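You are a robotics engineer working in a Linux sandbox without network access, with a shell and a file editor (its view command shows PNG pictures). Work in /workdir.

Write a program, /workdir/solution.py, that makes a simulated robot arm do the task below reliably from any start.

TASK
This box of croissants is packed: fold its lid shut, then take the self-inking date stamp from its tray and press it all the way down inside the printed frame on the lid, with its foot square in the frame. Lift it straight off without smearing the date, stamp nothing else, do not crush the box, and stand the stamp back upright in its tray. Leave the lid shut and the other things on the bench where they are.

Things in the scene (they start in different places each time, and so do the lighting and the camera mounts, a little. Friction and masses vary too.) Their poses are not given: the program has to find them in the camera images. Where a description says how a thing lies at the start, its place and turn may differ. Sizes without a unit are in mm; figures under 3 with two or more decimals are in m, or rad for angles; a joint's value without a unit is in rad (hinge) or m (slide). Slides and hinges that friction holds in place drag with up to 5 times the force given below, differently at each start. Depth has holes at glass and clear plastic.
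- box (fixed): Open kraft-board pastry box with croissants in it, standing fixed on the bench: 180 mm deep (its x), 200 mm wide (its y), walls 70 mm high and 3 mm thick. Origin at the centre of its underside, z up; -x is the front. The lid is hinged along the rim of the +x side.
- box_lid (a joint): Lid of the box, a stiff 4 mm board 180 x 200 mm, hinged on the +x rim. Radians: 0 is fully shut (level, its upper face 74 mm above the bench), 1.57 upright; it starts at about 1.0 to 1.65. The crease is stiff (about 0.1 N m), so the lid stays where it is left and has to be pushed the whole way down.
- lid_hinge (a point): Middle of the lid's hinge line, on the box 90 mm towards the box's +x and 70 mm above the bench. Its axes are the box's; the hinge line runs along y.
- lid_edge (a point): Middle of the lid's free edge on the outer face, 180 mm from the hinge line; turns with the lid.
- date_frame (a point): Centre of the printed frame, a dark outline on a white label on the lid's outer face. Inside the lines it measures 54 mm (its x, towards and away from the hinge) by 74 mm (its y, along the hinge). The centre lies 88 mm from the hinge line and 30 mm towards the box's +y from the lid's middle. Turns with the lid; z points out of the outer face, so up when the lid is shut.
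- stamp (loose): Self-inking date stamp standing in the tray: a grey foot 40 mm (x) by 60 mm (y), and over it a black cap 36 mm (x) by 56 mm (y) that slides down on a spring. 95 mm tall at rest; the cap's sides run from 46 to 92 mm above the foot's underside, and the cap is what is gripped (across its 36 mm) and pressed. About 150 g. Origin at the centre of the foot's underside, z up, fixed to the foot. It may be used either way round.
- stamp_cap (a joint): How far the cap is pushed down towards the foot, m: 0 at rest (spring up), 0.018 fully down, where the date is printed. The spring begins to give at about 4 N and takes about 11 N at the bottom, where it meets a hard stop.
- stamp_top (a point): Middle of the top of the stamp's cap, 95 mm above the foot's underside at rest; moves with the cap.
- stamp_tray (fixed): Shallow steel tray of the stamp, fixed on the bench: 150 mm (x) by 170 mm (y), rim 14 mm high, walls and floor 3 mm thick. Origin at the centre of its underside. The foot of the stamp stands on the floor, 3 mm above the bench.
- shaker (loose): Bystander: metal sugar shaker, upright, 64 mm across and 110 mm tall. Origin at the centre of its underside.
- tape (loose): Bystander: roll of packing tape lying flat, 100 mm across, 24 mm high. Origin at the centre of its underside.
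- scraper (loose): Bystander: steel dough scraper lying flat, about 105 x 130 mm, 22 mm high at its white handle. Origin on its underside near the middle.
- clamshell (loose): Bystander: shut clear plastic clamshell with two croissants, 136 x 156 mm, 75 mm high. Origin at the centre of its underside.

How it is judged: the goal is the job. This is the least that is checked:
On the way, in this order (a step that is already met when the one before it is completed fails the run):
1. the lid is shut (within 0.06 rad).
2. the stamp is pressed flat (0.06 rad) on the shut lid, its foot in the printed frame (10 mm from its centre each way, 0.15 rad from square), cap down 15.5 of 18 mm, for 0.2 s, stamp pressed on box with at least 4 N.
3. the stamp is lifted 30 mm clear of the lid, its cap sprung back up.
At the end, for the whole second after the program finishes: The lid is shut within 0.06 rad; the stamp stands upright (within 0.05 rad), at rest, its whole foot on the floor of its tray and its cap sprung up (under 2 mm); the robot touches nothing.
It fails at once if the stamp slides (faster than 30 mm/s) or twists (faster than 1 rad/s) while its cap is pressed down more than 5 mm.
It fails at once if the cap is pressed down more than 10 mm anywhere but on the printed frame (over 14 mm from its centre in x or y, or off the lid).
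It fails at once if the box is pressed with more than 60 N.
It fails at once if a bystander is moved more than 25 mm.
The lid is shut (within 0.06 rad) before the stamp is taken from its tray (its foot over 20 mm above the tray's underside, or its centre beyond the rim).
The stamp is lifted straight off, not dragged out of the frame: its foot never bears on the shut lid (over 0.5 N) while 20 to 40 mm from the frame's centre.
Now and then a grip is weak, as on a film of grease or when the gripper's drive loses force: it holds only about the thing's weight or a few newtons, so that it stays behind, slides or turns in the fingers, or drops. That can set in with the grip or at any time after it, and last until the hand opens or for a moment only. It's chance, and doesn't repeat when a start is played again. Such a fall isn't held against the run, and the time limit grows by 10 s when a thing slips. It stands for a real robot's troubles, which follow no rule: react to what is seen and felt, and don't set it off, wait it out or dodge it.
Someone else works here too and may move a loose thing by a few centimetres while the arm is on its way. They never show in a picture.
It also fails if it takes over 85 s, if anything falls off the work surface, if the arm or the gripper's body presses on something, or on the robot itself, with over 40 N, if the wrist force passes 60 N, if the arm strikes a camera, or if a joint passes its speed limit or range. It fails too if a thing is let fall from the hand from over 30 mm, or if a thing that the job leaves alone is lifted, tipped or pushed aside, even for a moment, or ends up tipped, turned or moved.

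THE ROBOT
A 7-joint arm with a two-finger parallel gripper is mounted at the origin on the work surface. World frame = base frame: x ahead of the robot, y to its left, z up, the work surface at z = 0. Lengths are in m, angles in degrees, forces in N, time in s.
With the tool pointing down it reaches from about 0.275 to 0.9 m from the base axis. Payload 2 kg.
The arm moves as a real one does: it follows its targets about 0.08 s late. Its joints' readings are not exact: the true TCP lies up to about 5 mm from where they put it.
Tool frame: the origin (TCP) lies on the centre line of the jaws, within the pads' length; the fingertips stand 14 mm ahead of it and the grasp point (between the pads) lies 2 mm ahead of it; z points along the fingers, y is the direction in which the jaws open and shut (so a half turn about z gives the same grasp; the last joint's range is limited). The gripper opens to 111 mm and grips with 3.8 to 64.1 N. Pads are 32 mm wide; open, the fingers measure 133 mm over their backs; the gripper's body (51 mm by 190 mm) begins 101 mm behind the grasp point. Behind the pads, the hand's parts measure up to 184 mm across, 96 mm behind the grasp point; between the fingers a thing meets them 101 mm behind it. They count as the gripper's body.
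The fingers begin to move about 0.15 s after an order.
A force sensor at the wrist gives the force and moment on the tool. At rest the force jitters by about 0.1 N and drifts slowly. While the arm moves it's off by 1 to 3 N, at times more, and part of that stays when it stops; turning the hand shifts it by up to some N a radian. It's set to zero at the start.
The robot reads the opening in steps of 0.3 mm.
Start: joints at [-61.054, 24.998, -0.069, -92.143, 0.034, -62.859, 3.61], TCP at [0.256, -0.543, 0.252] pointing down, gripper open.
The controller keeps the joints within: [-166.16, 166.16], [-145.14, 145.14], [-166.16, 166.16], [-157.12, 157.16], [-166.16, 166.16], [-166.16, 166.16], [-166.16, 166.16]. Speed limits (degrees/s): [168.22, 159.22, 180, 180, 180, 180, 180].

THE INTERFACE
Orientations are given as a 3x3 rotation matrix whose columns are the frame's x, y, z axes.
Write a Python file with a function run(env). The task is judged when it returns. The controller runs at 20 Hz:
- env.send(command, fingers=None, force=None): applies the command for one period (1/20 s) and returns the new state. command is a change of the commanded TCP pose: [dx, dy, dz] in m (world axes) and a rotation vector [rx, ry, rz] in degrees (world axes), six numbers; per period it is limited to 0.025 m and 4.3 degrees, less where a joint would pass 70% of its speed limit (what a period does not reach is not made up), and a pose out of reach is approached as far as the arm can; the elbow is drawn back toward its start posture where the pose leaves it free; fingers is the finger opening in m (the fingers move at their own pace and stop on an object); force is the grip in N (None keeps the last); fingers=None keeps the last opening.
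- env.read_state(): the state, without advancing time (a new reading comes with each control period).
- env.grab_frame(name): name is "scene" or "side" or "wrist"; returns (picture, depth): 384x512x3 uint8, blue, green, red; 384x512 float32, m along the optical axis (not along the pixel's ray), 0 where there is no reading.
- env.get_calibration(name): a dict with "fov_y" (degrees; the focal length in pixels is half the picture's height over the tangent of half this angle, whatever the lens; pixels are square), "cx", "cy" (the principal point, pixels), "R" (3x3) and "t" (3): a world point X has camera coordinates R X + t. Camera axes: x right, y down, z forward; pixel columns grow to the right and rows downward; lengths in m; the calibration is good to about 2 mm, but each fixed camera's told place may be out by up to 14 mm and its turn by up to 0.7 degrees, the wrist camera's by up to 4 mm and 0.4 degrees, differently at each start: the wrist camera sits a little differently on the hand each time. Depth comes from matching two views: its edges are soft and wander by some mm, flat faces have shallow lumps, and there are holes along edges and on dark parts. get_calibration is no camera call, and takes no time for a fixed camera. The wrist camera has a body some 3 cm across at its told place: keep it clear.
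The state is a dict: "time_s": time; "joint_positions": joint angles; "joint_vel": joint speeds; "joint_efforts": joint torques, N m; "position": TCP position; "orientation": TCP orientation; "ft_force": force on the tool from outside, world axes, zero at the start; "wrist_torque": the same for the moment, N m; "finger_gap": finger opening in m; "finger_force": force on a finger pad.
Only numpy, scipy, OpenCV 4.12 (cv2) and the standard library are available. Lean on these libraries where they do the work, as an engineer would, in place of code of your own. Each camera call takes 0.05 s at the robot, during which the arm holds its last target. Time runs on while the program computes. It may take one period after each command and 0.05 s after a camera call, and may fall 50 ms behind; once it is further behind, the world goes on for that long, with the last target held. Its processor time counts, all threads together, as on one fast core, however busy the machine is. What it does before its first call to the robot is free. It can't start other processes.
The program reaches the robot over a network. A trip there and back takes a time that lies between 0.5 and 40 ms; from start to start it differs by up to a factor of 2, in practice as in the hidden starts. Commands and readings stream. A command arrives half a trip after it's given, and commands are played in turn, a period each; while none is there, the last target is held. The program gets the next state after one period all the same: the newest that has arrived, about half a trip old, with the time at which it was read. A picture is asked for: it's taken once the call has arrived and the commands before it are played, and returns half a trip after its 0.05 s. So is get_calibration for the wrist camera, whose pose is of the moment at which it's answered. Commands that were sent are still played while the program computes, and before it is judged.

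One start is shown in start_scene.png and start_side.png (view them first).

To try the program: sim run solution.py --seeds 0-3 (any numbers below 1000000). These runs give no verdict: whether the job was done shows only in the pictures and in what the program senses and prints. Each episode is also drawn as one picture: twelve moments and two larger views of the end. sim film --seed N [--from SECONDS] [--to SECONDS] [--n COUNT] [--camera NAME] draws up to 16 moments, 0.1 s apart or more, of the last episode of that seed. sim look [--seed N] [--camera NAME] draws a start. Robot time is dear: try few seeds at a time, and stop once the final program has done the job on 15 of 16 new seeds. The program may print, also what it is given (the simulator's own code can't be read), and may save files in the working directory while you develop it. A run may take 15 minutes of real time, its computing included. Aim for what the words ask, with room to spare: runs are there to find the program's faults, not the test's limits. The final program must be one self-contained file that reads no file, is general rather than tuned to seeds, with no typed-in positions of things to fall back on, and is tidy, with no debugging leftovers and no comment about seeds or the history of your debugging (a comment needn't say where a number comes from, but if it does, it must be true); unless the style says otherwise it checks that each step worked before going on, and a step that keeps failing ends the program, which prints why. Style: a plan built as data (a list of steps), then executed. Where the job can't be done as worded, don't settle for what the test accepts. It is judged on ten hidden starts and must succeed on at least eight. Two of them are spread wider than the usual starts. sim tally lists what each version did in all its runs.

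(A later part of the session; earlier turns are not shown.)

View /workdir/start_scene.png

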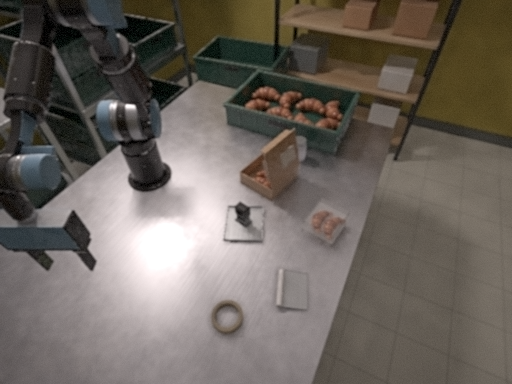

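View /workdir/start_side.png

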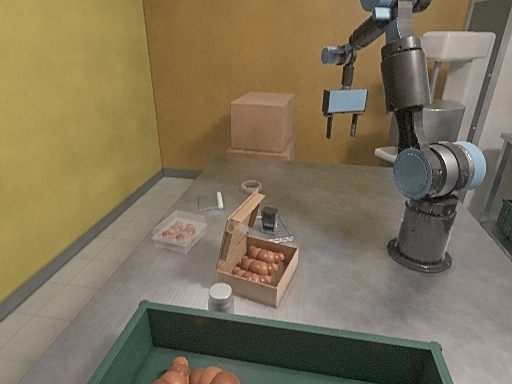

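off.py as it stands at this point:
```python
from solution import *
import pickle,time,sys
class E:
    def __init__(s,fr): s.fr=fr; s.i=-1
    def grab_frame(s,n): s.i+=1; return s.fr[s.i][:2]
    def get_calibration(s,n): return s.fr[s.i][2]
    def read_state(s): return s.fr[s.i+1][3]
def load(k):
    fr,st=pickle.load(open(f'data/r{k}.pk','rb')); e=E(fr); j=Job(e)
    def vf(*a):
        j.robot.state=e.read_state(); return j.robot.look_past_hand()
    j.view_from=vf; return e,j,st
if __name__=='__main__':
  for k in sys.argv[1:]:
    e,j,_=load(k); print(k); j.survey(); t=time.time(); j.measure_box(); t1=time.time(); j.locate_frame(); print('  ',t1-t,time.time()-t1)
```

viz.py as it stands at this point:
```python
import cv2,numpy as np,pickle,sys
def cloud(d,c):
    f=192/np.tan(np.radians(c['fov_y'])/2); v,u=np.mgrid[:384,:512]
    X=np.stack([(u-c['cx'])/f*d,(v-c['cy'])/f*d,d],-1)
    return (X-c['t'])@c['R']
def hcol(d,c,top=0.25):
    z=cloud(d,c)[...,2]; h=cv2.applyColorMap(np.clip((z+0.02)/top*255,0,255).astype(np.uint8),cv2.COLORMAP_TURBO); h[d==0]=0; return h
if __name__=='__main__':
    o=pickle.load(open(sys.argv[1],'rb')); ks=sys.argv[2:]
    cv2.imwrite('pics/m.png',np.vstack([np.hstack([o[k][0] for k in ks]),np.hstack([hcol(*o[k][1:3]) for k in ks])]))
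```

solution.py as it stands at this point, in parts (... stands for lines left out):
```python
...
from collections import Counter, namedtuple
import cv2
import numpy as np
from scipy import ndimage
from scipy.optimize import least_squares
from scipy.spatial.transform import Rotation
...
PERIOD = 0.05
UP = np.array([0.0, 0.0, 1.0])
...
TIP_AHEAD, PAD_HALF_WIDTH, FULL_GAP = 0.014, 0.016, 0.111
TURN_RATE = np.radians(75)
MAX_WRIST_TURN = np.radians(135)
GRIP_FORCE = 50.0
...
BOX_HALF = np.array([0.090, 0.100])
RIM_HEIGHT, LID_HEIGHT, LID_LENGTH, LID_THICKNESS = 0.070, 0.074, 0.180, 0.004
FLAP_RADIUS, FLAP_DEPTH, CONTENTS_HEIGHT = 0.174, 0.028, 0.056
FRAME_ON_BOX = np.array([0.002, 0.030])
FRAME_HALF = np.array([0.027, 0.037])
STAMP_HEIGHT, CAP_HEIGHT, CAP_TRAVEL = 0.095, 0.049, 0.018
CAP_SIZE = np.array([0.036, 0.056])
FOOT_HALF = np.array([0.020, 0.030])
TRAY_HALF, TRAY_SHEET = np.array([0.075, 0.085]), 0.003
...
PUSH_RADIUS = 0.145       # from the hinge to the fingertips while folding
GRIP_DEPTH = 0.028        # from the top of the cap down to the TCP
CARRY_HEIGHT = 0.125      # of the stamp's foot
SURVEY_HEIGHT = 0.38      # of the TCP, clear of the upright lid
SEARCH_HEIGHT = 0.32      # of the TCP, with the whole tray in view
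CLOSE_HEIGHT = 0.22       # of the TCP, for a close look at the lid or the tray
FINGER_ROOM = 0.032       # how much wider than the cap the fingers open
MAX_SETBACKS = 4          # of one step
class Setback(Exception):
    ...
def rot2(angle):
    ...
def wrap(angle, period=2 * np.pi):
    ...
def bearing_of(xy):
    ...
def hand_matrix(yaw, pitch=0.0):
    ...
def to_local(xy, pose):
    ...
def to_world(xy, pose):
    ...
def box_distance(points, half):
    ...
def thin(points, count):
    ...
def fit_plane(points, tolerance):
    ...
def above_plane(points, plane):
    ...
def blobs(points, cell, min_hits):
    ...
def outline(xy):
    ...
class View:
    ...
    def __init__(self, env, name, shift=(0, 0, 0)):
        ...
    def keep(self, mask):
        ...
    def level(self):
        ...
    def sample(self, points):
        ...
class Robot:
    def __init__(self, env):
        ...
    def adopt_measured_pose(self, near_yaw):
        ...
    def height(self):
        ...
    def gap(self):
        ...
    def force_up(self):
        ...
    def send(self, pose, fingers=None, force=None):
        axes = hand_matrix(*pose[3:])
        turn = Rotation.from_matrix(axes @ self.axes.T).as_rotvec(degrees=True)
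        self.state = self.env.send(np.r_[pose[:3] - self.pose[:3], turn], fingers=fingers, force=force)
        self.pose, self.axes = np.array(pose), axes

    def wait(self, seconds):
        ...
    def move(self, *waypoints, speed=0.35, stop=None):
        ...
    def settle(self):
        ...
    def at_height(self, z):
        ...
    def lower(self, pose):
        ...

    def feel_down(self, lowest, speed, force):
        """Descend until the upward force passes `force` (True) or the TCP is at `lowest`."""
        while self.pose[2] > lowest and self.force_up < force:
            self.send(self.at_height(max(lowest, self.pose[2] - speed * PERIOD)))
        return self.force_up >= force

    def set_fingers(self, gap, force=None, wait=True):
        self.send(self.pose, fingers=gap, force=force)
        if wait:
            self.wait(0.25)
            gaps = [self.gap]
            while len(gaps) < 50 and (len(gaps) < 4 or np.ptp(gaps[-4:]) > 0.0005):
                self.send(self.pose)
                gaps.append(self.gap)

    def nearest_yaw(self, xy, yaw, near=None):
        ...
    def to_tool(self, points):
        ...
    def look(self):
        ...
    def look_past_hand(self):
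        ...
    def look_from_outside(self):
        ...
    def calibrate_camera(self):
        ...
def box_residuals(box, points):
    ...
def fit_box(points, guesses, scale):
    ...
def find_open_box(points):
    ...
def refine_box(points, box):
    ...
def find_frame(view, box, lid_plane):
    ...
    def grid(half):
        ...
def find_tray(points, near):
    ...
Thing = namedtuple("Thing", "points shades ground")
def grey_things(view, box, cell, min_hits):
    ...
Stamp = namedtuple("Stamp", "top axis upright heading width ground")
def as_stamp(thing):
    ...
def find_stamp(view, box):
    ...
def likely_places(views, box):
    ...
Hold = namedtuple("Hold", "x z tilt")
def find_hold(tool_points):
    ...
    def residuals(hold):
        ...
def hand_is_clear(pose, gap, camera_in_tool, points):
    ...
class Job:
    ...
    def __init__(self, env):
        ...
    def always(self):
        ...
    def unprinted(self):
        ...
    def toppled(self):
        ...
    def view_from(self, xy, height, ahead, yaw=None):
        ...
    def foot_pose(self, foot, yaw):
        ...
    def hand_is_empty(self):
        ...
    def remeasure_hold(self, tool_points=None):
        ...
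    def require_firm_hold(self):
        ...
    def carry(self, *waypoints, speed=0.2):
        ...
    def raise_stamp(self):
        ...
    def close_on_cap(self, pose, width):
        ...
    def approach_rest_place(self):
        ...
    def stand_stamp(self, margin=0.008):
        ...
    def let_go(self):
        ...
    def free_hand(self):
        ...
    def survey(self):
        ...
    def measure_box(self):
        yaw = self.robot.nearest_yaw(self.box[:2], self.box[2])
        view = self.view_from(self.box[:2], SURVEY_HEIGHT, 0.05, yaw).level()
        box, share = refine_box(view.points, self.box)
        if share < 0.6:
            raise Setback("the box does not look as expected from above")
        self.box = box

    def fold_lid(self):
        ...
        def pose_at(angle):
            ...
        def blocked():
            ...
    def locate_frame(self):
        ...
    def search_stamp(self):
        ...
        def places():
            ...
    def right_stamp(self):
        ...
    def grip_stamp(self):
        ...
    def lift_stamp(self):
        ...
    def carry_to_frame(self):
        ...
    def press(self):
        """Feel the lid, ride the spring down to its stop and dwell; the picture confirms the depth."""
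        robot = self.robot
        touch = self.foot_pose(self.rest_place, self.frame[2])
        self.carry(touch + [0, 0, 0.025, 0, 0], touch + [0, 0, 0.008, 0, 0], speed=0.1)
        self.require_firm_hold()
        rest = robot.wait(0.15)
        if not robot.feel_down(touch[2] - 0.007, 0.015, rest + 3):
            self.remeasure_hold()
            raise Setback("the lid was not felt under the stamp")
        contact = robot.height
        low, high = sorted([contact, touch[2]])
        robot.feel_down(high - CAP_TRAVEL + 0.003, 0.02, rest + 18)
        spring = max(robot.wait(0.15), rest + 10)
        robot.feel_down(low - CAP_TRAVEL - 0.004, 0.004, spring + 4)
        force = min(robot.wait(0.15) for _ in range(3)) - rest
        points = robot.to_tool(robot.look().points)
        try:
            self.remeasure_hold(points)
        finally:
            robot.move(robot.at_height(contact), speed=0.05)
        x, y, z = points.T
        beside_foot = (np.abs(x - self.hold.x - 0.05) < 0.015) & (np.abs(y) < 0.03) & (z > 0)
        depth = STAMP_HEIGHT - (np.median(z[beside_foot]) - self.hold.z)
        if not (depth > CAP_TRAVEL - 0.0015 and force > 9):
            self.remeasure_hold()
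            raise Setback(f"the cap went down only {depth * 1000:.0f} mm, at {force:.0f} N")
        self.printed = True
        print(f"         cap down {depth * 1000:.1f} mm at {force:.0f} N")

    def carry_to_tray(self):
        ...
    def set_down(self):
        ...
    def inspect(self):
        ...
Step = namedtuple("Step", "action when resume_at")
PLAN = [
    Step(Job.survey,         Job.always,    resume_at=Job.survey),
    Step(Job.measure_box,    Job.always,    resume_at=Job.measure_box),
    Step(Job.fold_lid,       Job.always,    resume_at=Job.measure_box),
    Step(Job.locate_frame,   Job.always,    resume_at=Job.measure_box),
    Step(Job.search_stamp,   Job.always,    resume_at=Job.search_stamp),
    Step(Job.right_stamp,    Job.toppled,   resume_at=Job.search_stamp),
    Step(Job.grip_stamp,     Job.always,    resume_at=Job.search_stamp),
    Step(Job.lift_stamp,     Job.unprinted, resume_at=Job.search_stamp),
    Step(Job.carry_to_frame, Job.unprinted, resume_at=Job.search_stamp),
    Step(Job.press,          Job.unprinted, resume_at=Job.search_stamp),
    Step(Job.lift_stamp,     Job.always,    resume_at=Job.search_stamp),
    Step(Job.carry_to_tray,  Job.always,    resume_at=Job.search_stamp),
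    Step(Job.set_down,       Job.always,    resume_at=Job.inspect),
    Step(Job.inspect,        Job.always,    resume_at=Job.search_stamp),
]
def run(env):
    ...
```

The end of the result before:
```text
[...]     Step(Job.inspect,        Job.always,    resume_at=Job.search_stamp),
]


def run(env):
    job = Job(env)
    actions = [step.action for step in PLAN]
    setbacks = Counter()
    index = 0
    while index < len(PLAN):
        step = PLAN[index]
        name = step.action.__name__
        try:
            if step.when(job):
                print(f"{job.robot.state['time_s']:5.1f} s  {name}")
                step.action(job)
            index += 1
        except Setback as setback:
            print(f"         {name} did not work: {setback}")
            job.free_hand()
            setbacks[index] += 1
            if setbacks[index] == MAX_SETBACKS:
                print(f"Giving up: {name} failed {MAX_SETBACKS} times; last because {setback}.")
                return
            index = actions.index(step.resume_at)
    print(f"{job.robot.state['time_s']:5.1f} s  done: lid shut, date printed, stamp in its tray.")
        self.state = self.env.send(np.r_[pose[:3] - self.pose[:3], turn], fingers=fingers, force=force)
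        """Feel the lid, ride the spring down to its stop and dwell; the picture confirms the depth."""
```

```bash
cd /workdir; python3 - <<'E'
s=open('solution.py').read()
s=s.replace("if share < 0.6:","if share < 0.5:")
s=s.replace("""        self.state = self.env.send(np.r_[pose[:3] - self.pose[:3], turn], fingers=fingers, force=force)
""","""        command = np.r_[pose[:3] - self.pose[:3], turn]
        self.state = self.env.send(command, fingers=fingers, force=force)
""")
s=s.replace("and dwell; the picture confirms the depth.","and dwell; a picture checks the depth.")
open('solution.py','w').write(s)
E
sim run solution.py --seeds 100-107 > out1.txt; grep -vE "^ +[0-9.]+ s  [a-z_]+$|printed:|drawn" out1.txt
```

```text
seed 100: ran (37.99 s, 0.51 s of it while the program computed)
  peaks (forces smoothed over 0.04 s; joint_speed as a share of its limit): {'wrist_N': 27.3, 'joint_speed': 0.42}
             cap down 18.0 mm at 20 N
             stamp upright, 36 mm from the tray's rim
     36.6 s  done: lid shut, date printed, stamp in its tray.
seed 101: ran (39.4 s, 0.51 s of it while the program computed)
  peaks (forces smoothed over 0.04 s; joint_speed as a share of its limit): {'wrist_N': 17.99, 'joint_speed': 0.4}
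             cap down 18.1 mm at 18 N
             stamp upright, 45 mm from the tray's rim
     38.0 s  done: lid shut, date printed, stamp in its tray.
seed 102: ran (37.84 s, 0.46 s of it while the program computed)
  peaks (forces smoothed over 0.04 s; joint_speed as a share of its limit): {'wrist_N': 26.98, 'joint_speed': 0.42}
             cap down 18.1 mm at 19 N
             stamp upright, 46 mm from the tray's rim
     36.5 s  done: lid shut, date printed, stamp in its tray.
seed 103: ran (41.05 s, 0.52 s of it while the program computed)
  peaks (forces smoothed over 0.04 s; joint_speed as a share of its limit): {'wrist_N': 17.26, 'joint_speed': 0.42}
             cap down 17.9 mm at 17 N
             stamp upright, 48 mm from the tray's rim
     39.7 s  done: lid shut, date printed, stamp in its tray.
seed 104: ran (38.85 s, 0.46 s of it while the program computed)
  peaks (forces smoothed over 0.04 s; joint_speed as a share of its limit): {'wrist_N': 28.58, 'joint_speed': 0.43}
             cap down 18.2 mm at 20 N
             stamp upright, 47 mm from the tray's rim
     37.5 s  done: lid shut, date printed, stamp in its tray.
seed 105: ran (38.41 s, 0.47 s of it while the program computed)
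  peaks (forces smoothed over 0.04 s; joint_speed as a share of its limit): {'wrist_N': 18.39, 'joint_speed': 0.42}
             cap down 18.0 mm at 18 N
             stamp upright, 50 mm from the tray's rim
     37.1 s  done: lid shut, date printed, stamp in its tray.
seed 106: ran (43.86 s, 0.48 s of it while the program computed)
  peaks (forces smoothed over 0.04 s; joint_speed as a share of its limit): {'wrist_N': 16.42, 'joint_speed': 0.4}
             cap down 18.0 mm at 17 N
             stamp upright, 43 mm from the tray's rim
     42.5 s  done: lid shut, date printed, stamp in its tray.
seed 107: ran (37.72 s, 0.47 s of it while the program computed)
  peaks (forces smoothed over 0.04 s; joint_speed as a share of its limit): {'wrist_N': 15.63, 'joint_speed': 0.42}
             cap down 18.4 mm at 16 N
             stamp upright, 43 mm from the tray's rim
     36.4 s  done: lid shut, date printed, stamp in its tray.
8 run
```

```bash
cd /workdir; grep -A18 "seed 106: ran" out1.txt; cat solution.py rec.py > dev.py; sim run dev.py --seeds 104 | grep -E "peaks|rec|cap"; python3 -c "
import pickle,numpy as np,os
k=len(os.listdir('data'))-1
fr,st=pickle.load(open(f'data/r{k}.pk','rb'))
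for s,c,f in st:
    if np.linalg.norm(s['ft_force'])>11.5: print(round(s['time_s'],2),(s['position']*1000).round(2),s['ft_force'].round(1),(c[2]*1000).round(2))
"
```

```text
seed 106: ran (43.86 s, 0.48 s of it while the program computed)
  peaks (forces smoothed over 0.04 s; joint_speed as a share of its limit): {'wrist_N': 16.42, 'joint_speed': 0.4}
  printed:
      0.0 s  survey
      0.0 s  measure_box
      4.2 s  fold_lid
     11.0 s  locate_frame
     13.0 s  search_stamp
     18.4 s  grip_stamp
     23.9 s  lift_stamp
     25.7 s  carry_to_frame
     27.9 s  press
             cap down 18.0 mm at 17 N
     32.9 s  lift_stamp
     34.4 s  carry_to_tray
     36.8 s  set_down
     41.8 s  inspect
             stamp upright, 43 mm from the tray's rim
     42.5 s  done: lid shut, date printed, stamp in its tray.
  peaks (forces smoothed over 0.04 s; joint_speed as a share of its limit): {'wrist_N': 29.33, 'joint_speed': 0.43}
             cap down 18.2 mm at 20 N
    rec 15
9.07 [ 389.93 -259.69   85.75] [-3.1  3.6 12.3] 0.0
9.12 [ 389.92 -259.69   85.74] [-3.4  3.8 12. ] 1.88
26.22 [ 438.88 -238.32  121.31] [-3.   2.6 15.6] -0.2
26.27 [ 438.89 -238.33  121.28] [-3.6  3.1 17.3] 0.0
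26.32 [ 438.91 -238.34  121.26] [-4.   3.4 18.7] 0.0
26.37 [ 438.91 -238.33  121.23] [-4.1  3.8 20.3] 0.0
26.42 [ 438.92 -238.36  121.21] [-4.4  4.1 21.6] 0.0
26.47 [ 438.93 -238.36  121.18] [-4.9  4.3 22.8] 0.0
26.52 [ 438.93 -238.36  121.16] [-5.2  4.7 24.3] 0.0
26.57 [ 438.93 -238.36  121.13] [-5.2  4.7 25.5] 0.0
26.62 [ 438.93 -238.36  121.11] [-5.2  5.  26.7] 0.0
26.67 [ 438.95 -238.38  121.11] [-5.4  5.  27.2] 0.0
26.77 [ 438.96 -238.39  121.1 ] [-5.3  5.2 28.5] 0.36
26.82 [ 438.95 -238.37  121.14] [-4.6  4.8 24.9] 0.71
26.87 [ 438.94 -238.35  121.3 ] [-3.9  3.  15.1] 1.07
```

```bash
cd /workdir; python3 - <<'E'
s=open('solution.py').read()
s=s.replace("""        force = min(robot.wait(0.15) for _ in range(3)) - rest
""","""        force = robot.dwell(0.45, spring + 6) - rest
""")
s=s.replace('''    def set_fingers(''','''    def dwell(self, seconds, force):
        """Keep pressing, easing off whenever `force` is passed; returns the least force felt."""
        least = np.inf
        for _ in range(round(seconds / PERIOD)):
            self.send(self.at_height(self.pose[2] + (0.00008 if self.force_up > force else 0)))
            least = min(least, self.force_up)
        return least

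    def set_fingers(''')
open('solution.py','w').write(s)
E
sim run solution.py --seeds 200-207 > out2.txt; grep -vE "^ +[0-9.]+ s  [a-z_]+$|printed:|drawn" out2.txt
```

```text
seed 200: ran (38.21 s, 0.42 s of it while the program computed)
  peaks (forces smoothed over 0.04 s; joint_speed as a share of its limit): {'wrist_N': 18.84, 'joint_speed': 0.41}
             cap down 17.8 mm at 15 N
             stamp upright, 49 mm from the tray's rim
     36.9 s  done: lid shut, date printed, stamp in its tray.
seed 201: ran (39.39 s, 0.45 s of it while the program computed)
  peaks (forces smoothed over 0.04 s; joint_speed as a share of its limit): {'wrist_N': 22.13, 'joint_speed': 0.42}
             cap down 18.2 mm at 19 N
             stamp upright, 49 mm from the tray's rim
     38.0 s  done: lid shut, date printed, stamp in its tray.
seed 202: ran (38.77 s, 0.48 s of it while the program computed)
  peaks (forces smoothed over 0.04 s; joint_speed as a share of its limit): {'wrist_N': 20.25, 'joint_speed': 0.42}
             cap down 17.9 mm at 18 N
             stamp upright, 46 mm from the tray's rim
     37.4 s  done: lid shut, date printed, stamp in its tray.
seed 203: ran (38.98 s, 0.47 s of it while the program computed)
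  peaks (forces smoothed over 0.04 s; joint_speed as a share of its limit): {'wrist_N': 17.16, 'joint_speed': 0.45}
             cap down 18.2 mm at 15 N
             stamp upright, 47 mm from the tray's rim
     37.6 s  done: lid shut, date printed, stamp in its tray.
seed 204: ran (38.23 s, 0.42 s of it while the program computed)
  peaks (forces smoothed over 0.04 s; joint_speed as a share of its limit): {'wrist_N': 22.82, 'joint_speed': 0.4}
             cap down 18.2 mm at 18 N
             stamp upright, 51 mm from the tray's rim
     36.9 s  done: lid shut, date printed, stamp in its tray.
seed 205: ran (37.6 s, 0.43 s of it while the program computed)
  peaks (forces smoothed over 0.04 s; joint_speed as a share of its limit): {'wrist_N': 22.81, 'joint_speed': 0.44}
             cap down 18.2 mm at 20 N
             stamp upright, 45 mm from the tray's rim
     36.2 s  done: lid shut, date printed, stamp in its tray.
seed 206: ran (36.98 s, 0.44 s of it while the program computed)
  peaks (forces smoothed over 0.04 s; joint_speed as a share of its limit): {'wrist_N': 18.33, 'joint_speed': 0.43}
             cap down 17.8 mm at 19 N
             stamp upright, 40 mm from the tray's rim
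     35.6 s  done: lid shut, date printed, stamp in its tray.
seed 207: ran (39.22 s, 0.51 s of it while the program computed)
  peaks (forces smoothed over 0.04 s; joint_speed as a share of its limit): {'wrist_N': 18.23, 'joint_speed': 0.42}
             cap down 18.0 mm at 18 N
             stamp upright, 44 mm from the tray's rim
     37.9 s  done: lid shut, date printed, stamp in its tray.
8 run
```

```bash
cd /workdir; sim run solution.py --seeds 208-215 > out3.txt; grep -vE "^ +[0-9.]+ s  [a-z_]+$|printed:|drawn" out3.txt; cat out2.txt out3.txt | grep drawn | head -20
```

```text
seed 208: ran (38.56 s, 0.52 s of it while the program computed)
  peaks (forces smoothed over 0.04 s; joint_speed as a share of its limit): {'wrist_N': 16.08, 'joint_speed': 0.44}
             cap down 18.0 mm at 14 N
             stamp upright, 41 mm from the tray's rim
     37.2 s  done: lid shut, date printed, stamp in its tray.
seed 209: ran (39.63 s, 0.51 s of it while the program computed)
  peaks (forces smoothed over 0.04 s; joint_speed as a share of its limit): {'wrist_N': 16.33, 'joint_speed': 0.41}
             cap down 18.3 mm at 15 N
             stamp upright, 39 mm from the tray's rim
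     38.3 s  done: lid shut, date printed, stamp in its tray.
seed 210: ran (38.55 s, 0.52 s of it while the program computed)
  peaks (forces smoothed over 0.04 s; joint_speed as a share of its limit): {'wrist_N': 55.29, 'joint_speed': 0.54}
             fold_lid did not work: the lid resists folding
             fold_lid did not work: the lid was not felt to meet the rim
             fold_lid did not work: the lid was not felt to meet the rim
             fold_lid did not work: the lid was not felt to meet the rim
    Giving up: fold_lid failed 4 times; last because the lid was not felt to meet the rim.
seed 211: ran (40.27 s, 0.47 s of it while the program computed)
  peaks (forces smoothed over 0.04 s; joint_speed as a share of its limit): {'wrist_N': 15.3, 'joint_speed': 0.42}
             cap down 18.1 mm at 14 N
             stamp upright, 48 mm from the tray's rim
     38.9 s  done: lid shut, date printed, stamp in its tray.
seed 212: ran (40.22 s, 0.44 s of it while the program computed)
  peaks (forces smoothed over 0.04 s; joint_speed as a share of its limit): {'wrist_N': 17.64, 'joint_speed': 0.41}
             cap down 17.7 mm at 15 N
             stamp upright, 50 mm from the tray's rim
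     38.9 s  done: lid shut, date printed, stamp in its tray.
seed 213: ran (42.94 s, 0.45 s of it while the program computed)
  peaks (forces smoothed over 0.04 s; joint_speed as a share of its limit): {'wrist_N': 16.21, 'joint_speed': 0.4}
             cap down 18.1 mm at 14 N
             stamp upright, 42 mm from the tray's rim
     41.6 s  done: lid shut, date printed, stamp in its tray.
seed 214: ran (38.31 s, 0.43 s of it while the program computed)
  peaks (forces smoothed over 0.04 s; joint_speed as a share of its limit): {'wrist_N': 20.06, 'joint_speed': 0.45}
             cap down 18.1 mm at 21 N
             stamp upright, 36 mm from the tray's rim
     37.0 s  done: lid shut, date printed, stamp in its tray.
seed 215: ran (37.68 s, 0.44 s of it while the program computed)
  peaks (forces smoothed over 0.04 s; joint_speed as a share of its limit): {'wrist_N': 15.29, 'joint_speed': 0.42}
             cap down 17.7 mm at 16 N
             stamp upright, 47 mm from the tray's rim
     36.3 s  done: lid shut, date printed, stamp in its tray.
8 run
seed 200 drawn, picture: /workdir/pics/film_32_200.png
seed 201 drawn, picture: /workdir/pics/film_32_201.png
seed 202 drawn, picture: /workdir/pics/film_32_202.png
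seed 203 drawn, picture: /workdir/pics/film_32_203.png
seed 204 drawn, picture: /workdir/pics/film_32_204.png
seed 205 drawn, picture: /workdir/pics/film_32_205.png
seed 206 drawn, picture: /workdir/pics/film_32_206.png
seed 207 drawn, picture: /workdir/pics/film_32_207.png
seed 208 drawn, picture: /workdir/pics/film_40_208.png
seed 209 drawn, picture: /workdir/pics/film_40_209.png
seed 210 drawn, picture: /workdir/pics/film_40_210.png
seed 211 drawn, picture: /workdir/pics/film_40_211.png
seed 212 drawn, picture: /workdir/pics/film_40_212.png
seed 213 drawn, picture: /workdir/pics/film_40_213.png
seed 214 drawn, picture: /workdir/pics/film_40_214.png
seed 215 drawn, picture: /workdir/pics/film_40_215.png
```

View /workdir/pics/film_40_210.png

```bash
cd /workdir; grep -A22 "seed 210: ran" out3.txt; (cat solution.py rec.py; echo "PLAN[:]=PLAN[:2]") > dev.py; sim run dev.py --seeds 210 | grep rec; k=$(( $(ls data | wc -l) - 1 )); python3 - <<E
from off import *
e,j,_=load($k); j.survey(); print(j.box); j.measure_box(); print(j.box)
from viz import hcol
cv2.imwrite('pics/m.png',np.vstack([np.hstack([f[0] for f in e.fr[1:4]]),np.hstack([hcol(f[1],f[2]) for f in e.fr[1:4]])]))
E
```

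View /workdir/pics/m.png

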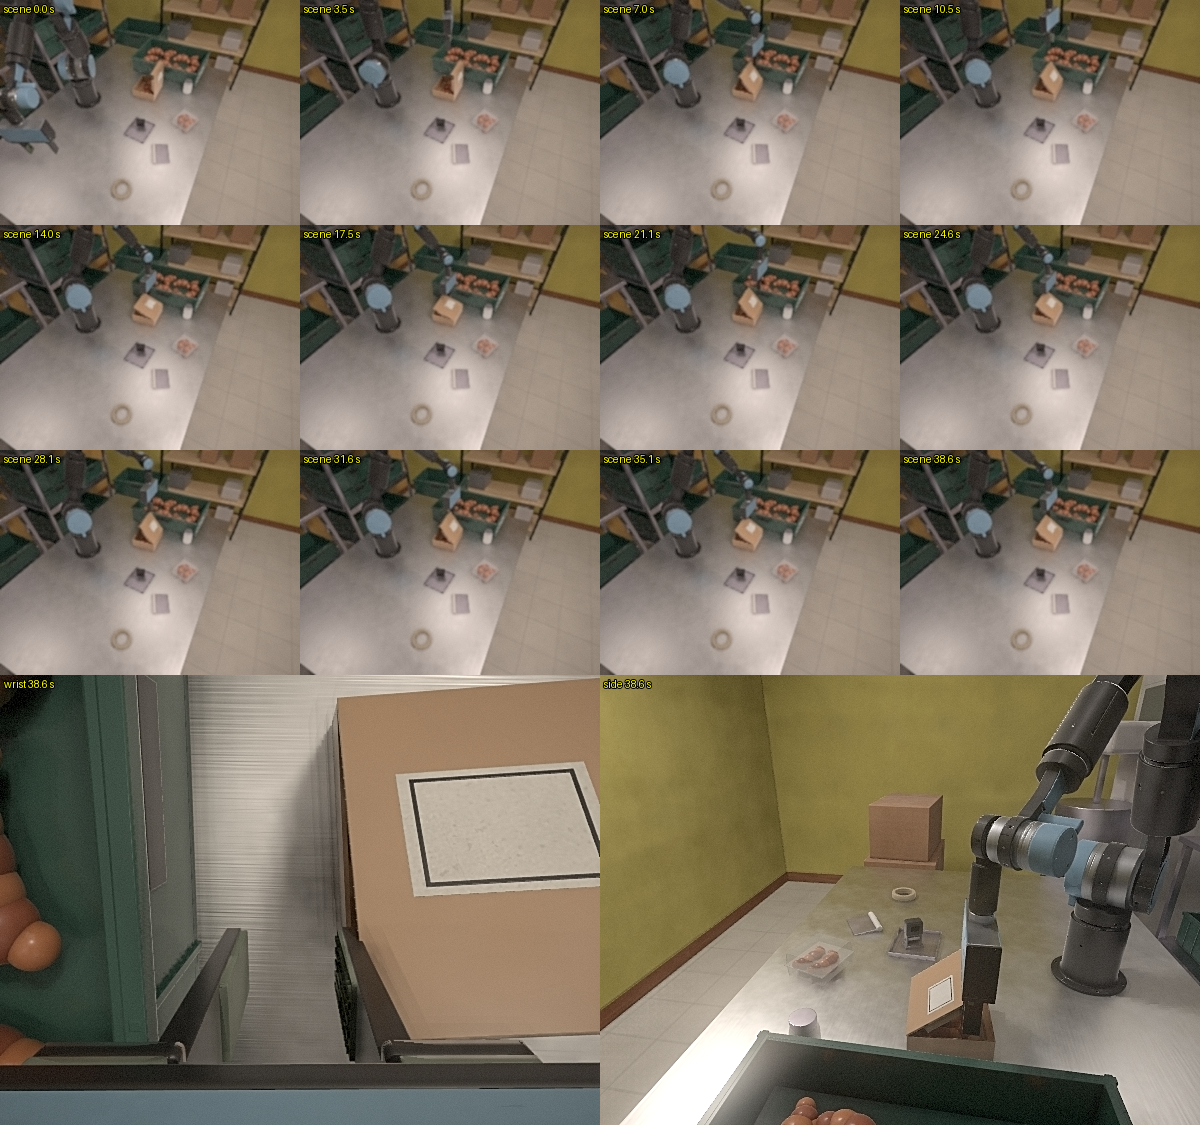

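```text
seed 210: ran (38.55 s, 0.52 s of it while the program computed)
  peaks (forces smoothed over 0.04 s; joint_speed as a share of its limit): {'wrist_N': 55.29, 'joint_speed': 0.54}
  printed:
      0.0 s  survey
      0.0 s  measure_box
      3.7 s  fold_lid
             fold_lid did not work: the lid resists folding
      8.8 s  measure_box
     10.0 s  fold_lid
             fold_lid did not work: the lid was not felt to meet the rim
     18.3 s  measure_box
     19.5 s  fold_lid
             fold_lid did not work: the lid was not felt to meet the rim
     27.7 s  measure_box
     28.9 s  fold_lid
             fold_lid did not work: the lid was not felt to meet the rim
    Giving up: fold_lid failed 4 times; last because the lid was not felt to meet the rim.
seed 211: ran (40.27 s, 0.47 s of it while the program computed)
  peaks (forces smoothed over 0.04 s; joint_speed as a share of its limit): {'wrist_N': 15.3, 'joint_speed': 0.42}
  printed:
      0.0 s  survey
      0.0 s  measure_box
      3.0 s  fold_lid
    rec 16
[0.4133129  0.38083142 0.41881269 1.20887819]
[ 0.37968447  0.40441648 -0.00755936  1.56585799]
```

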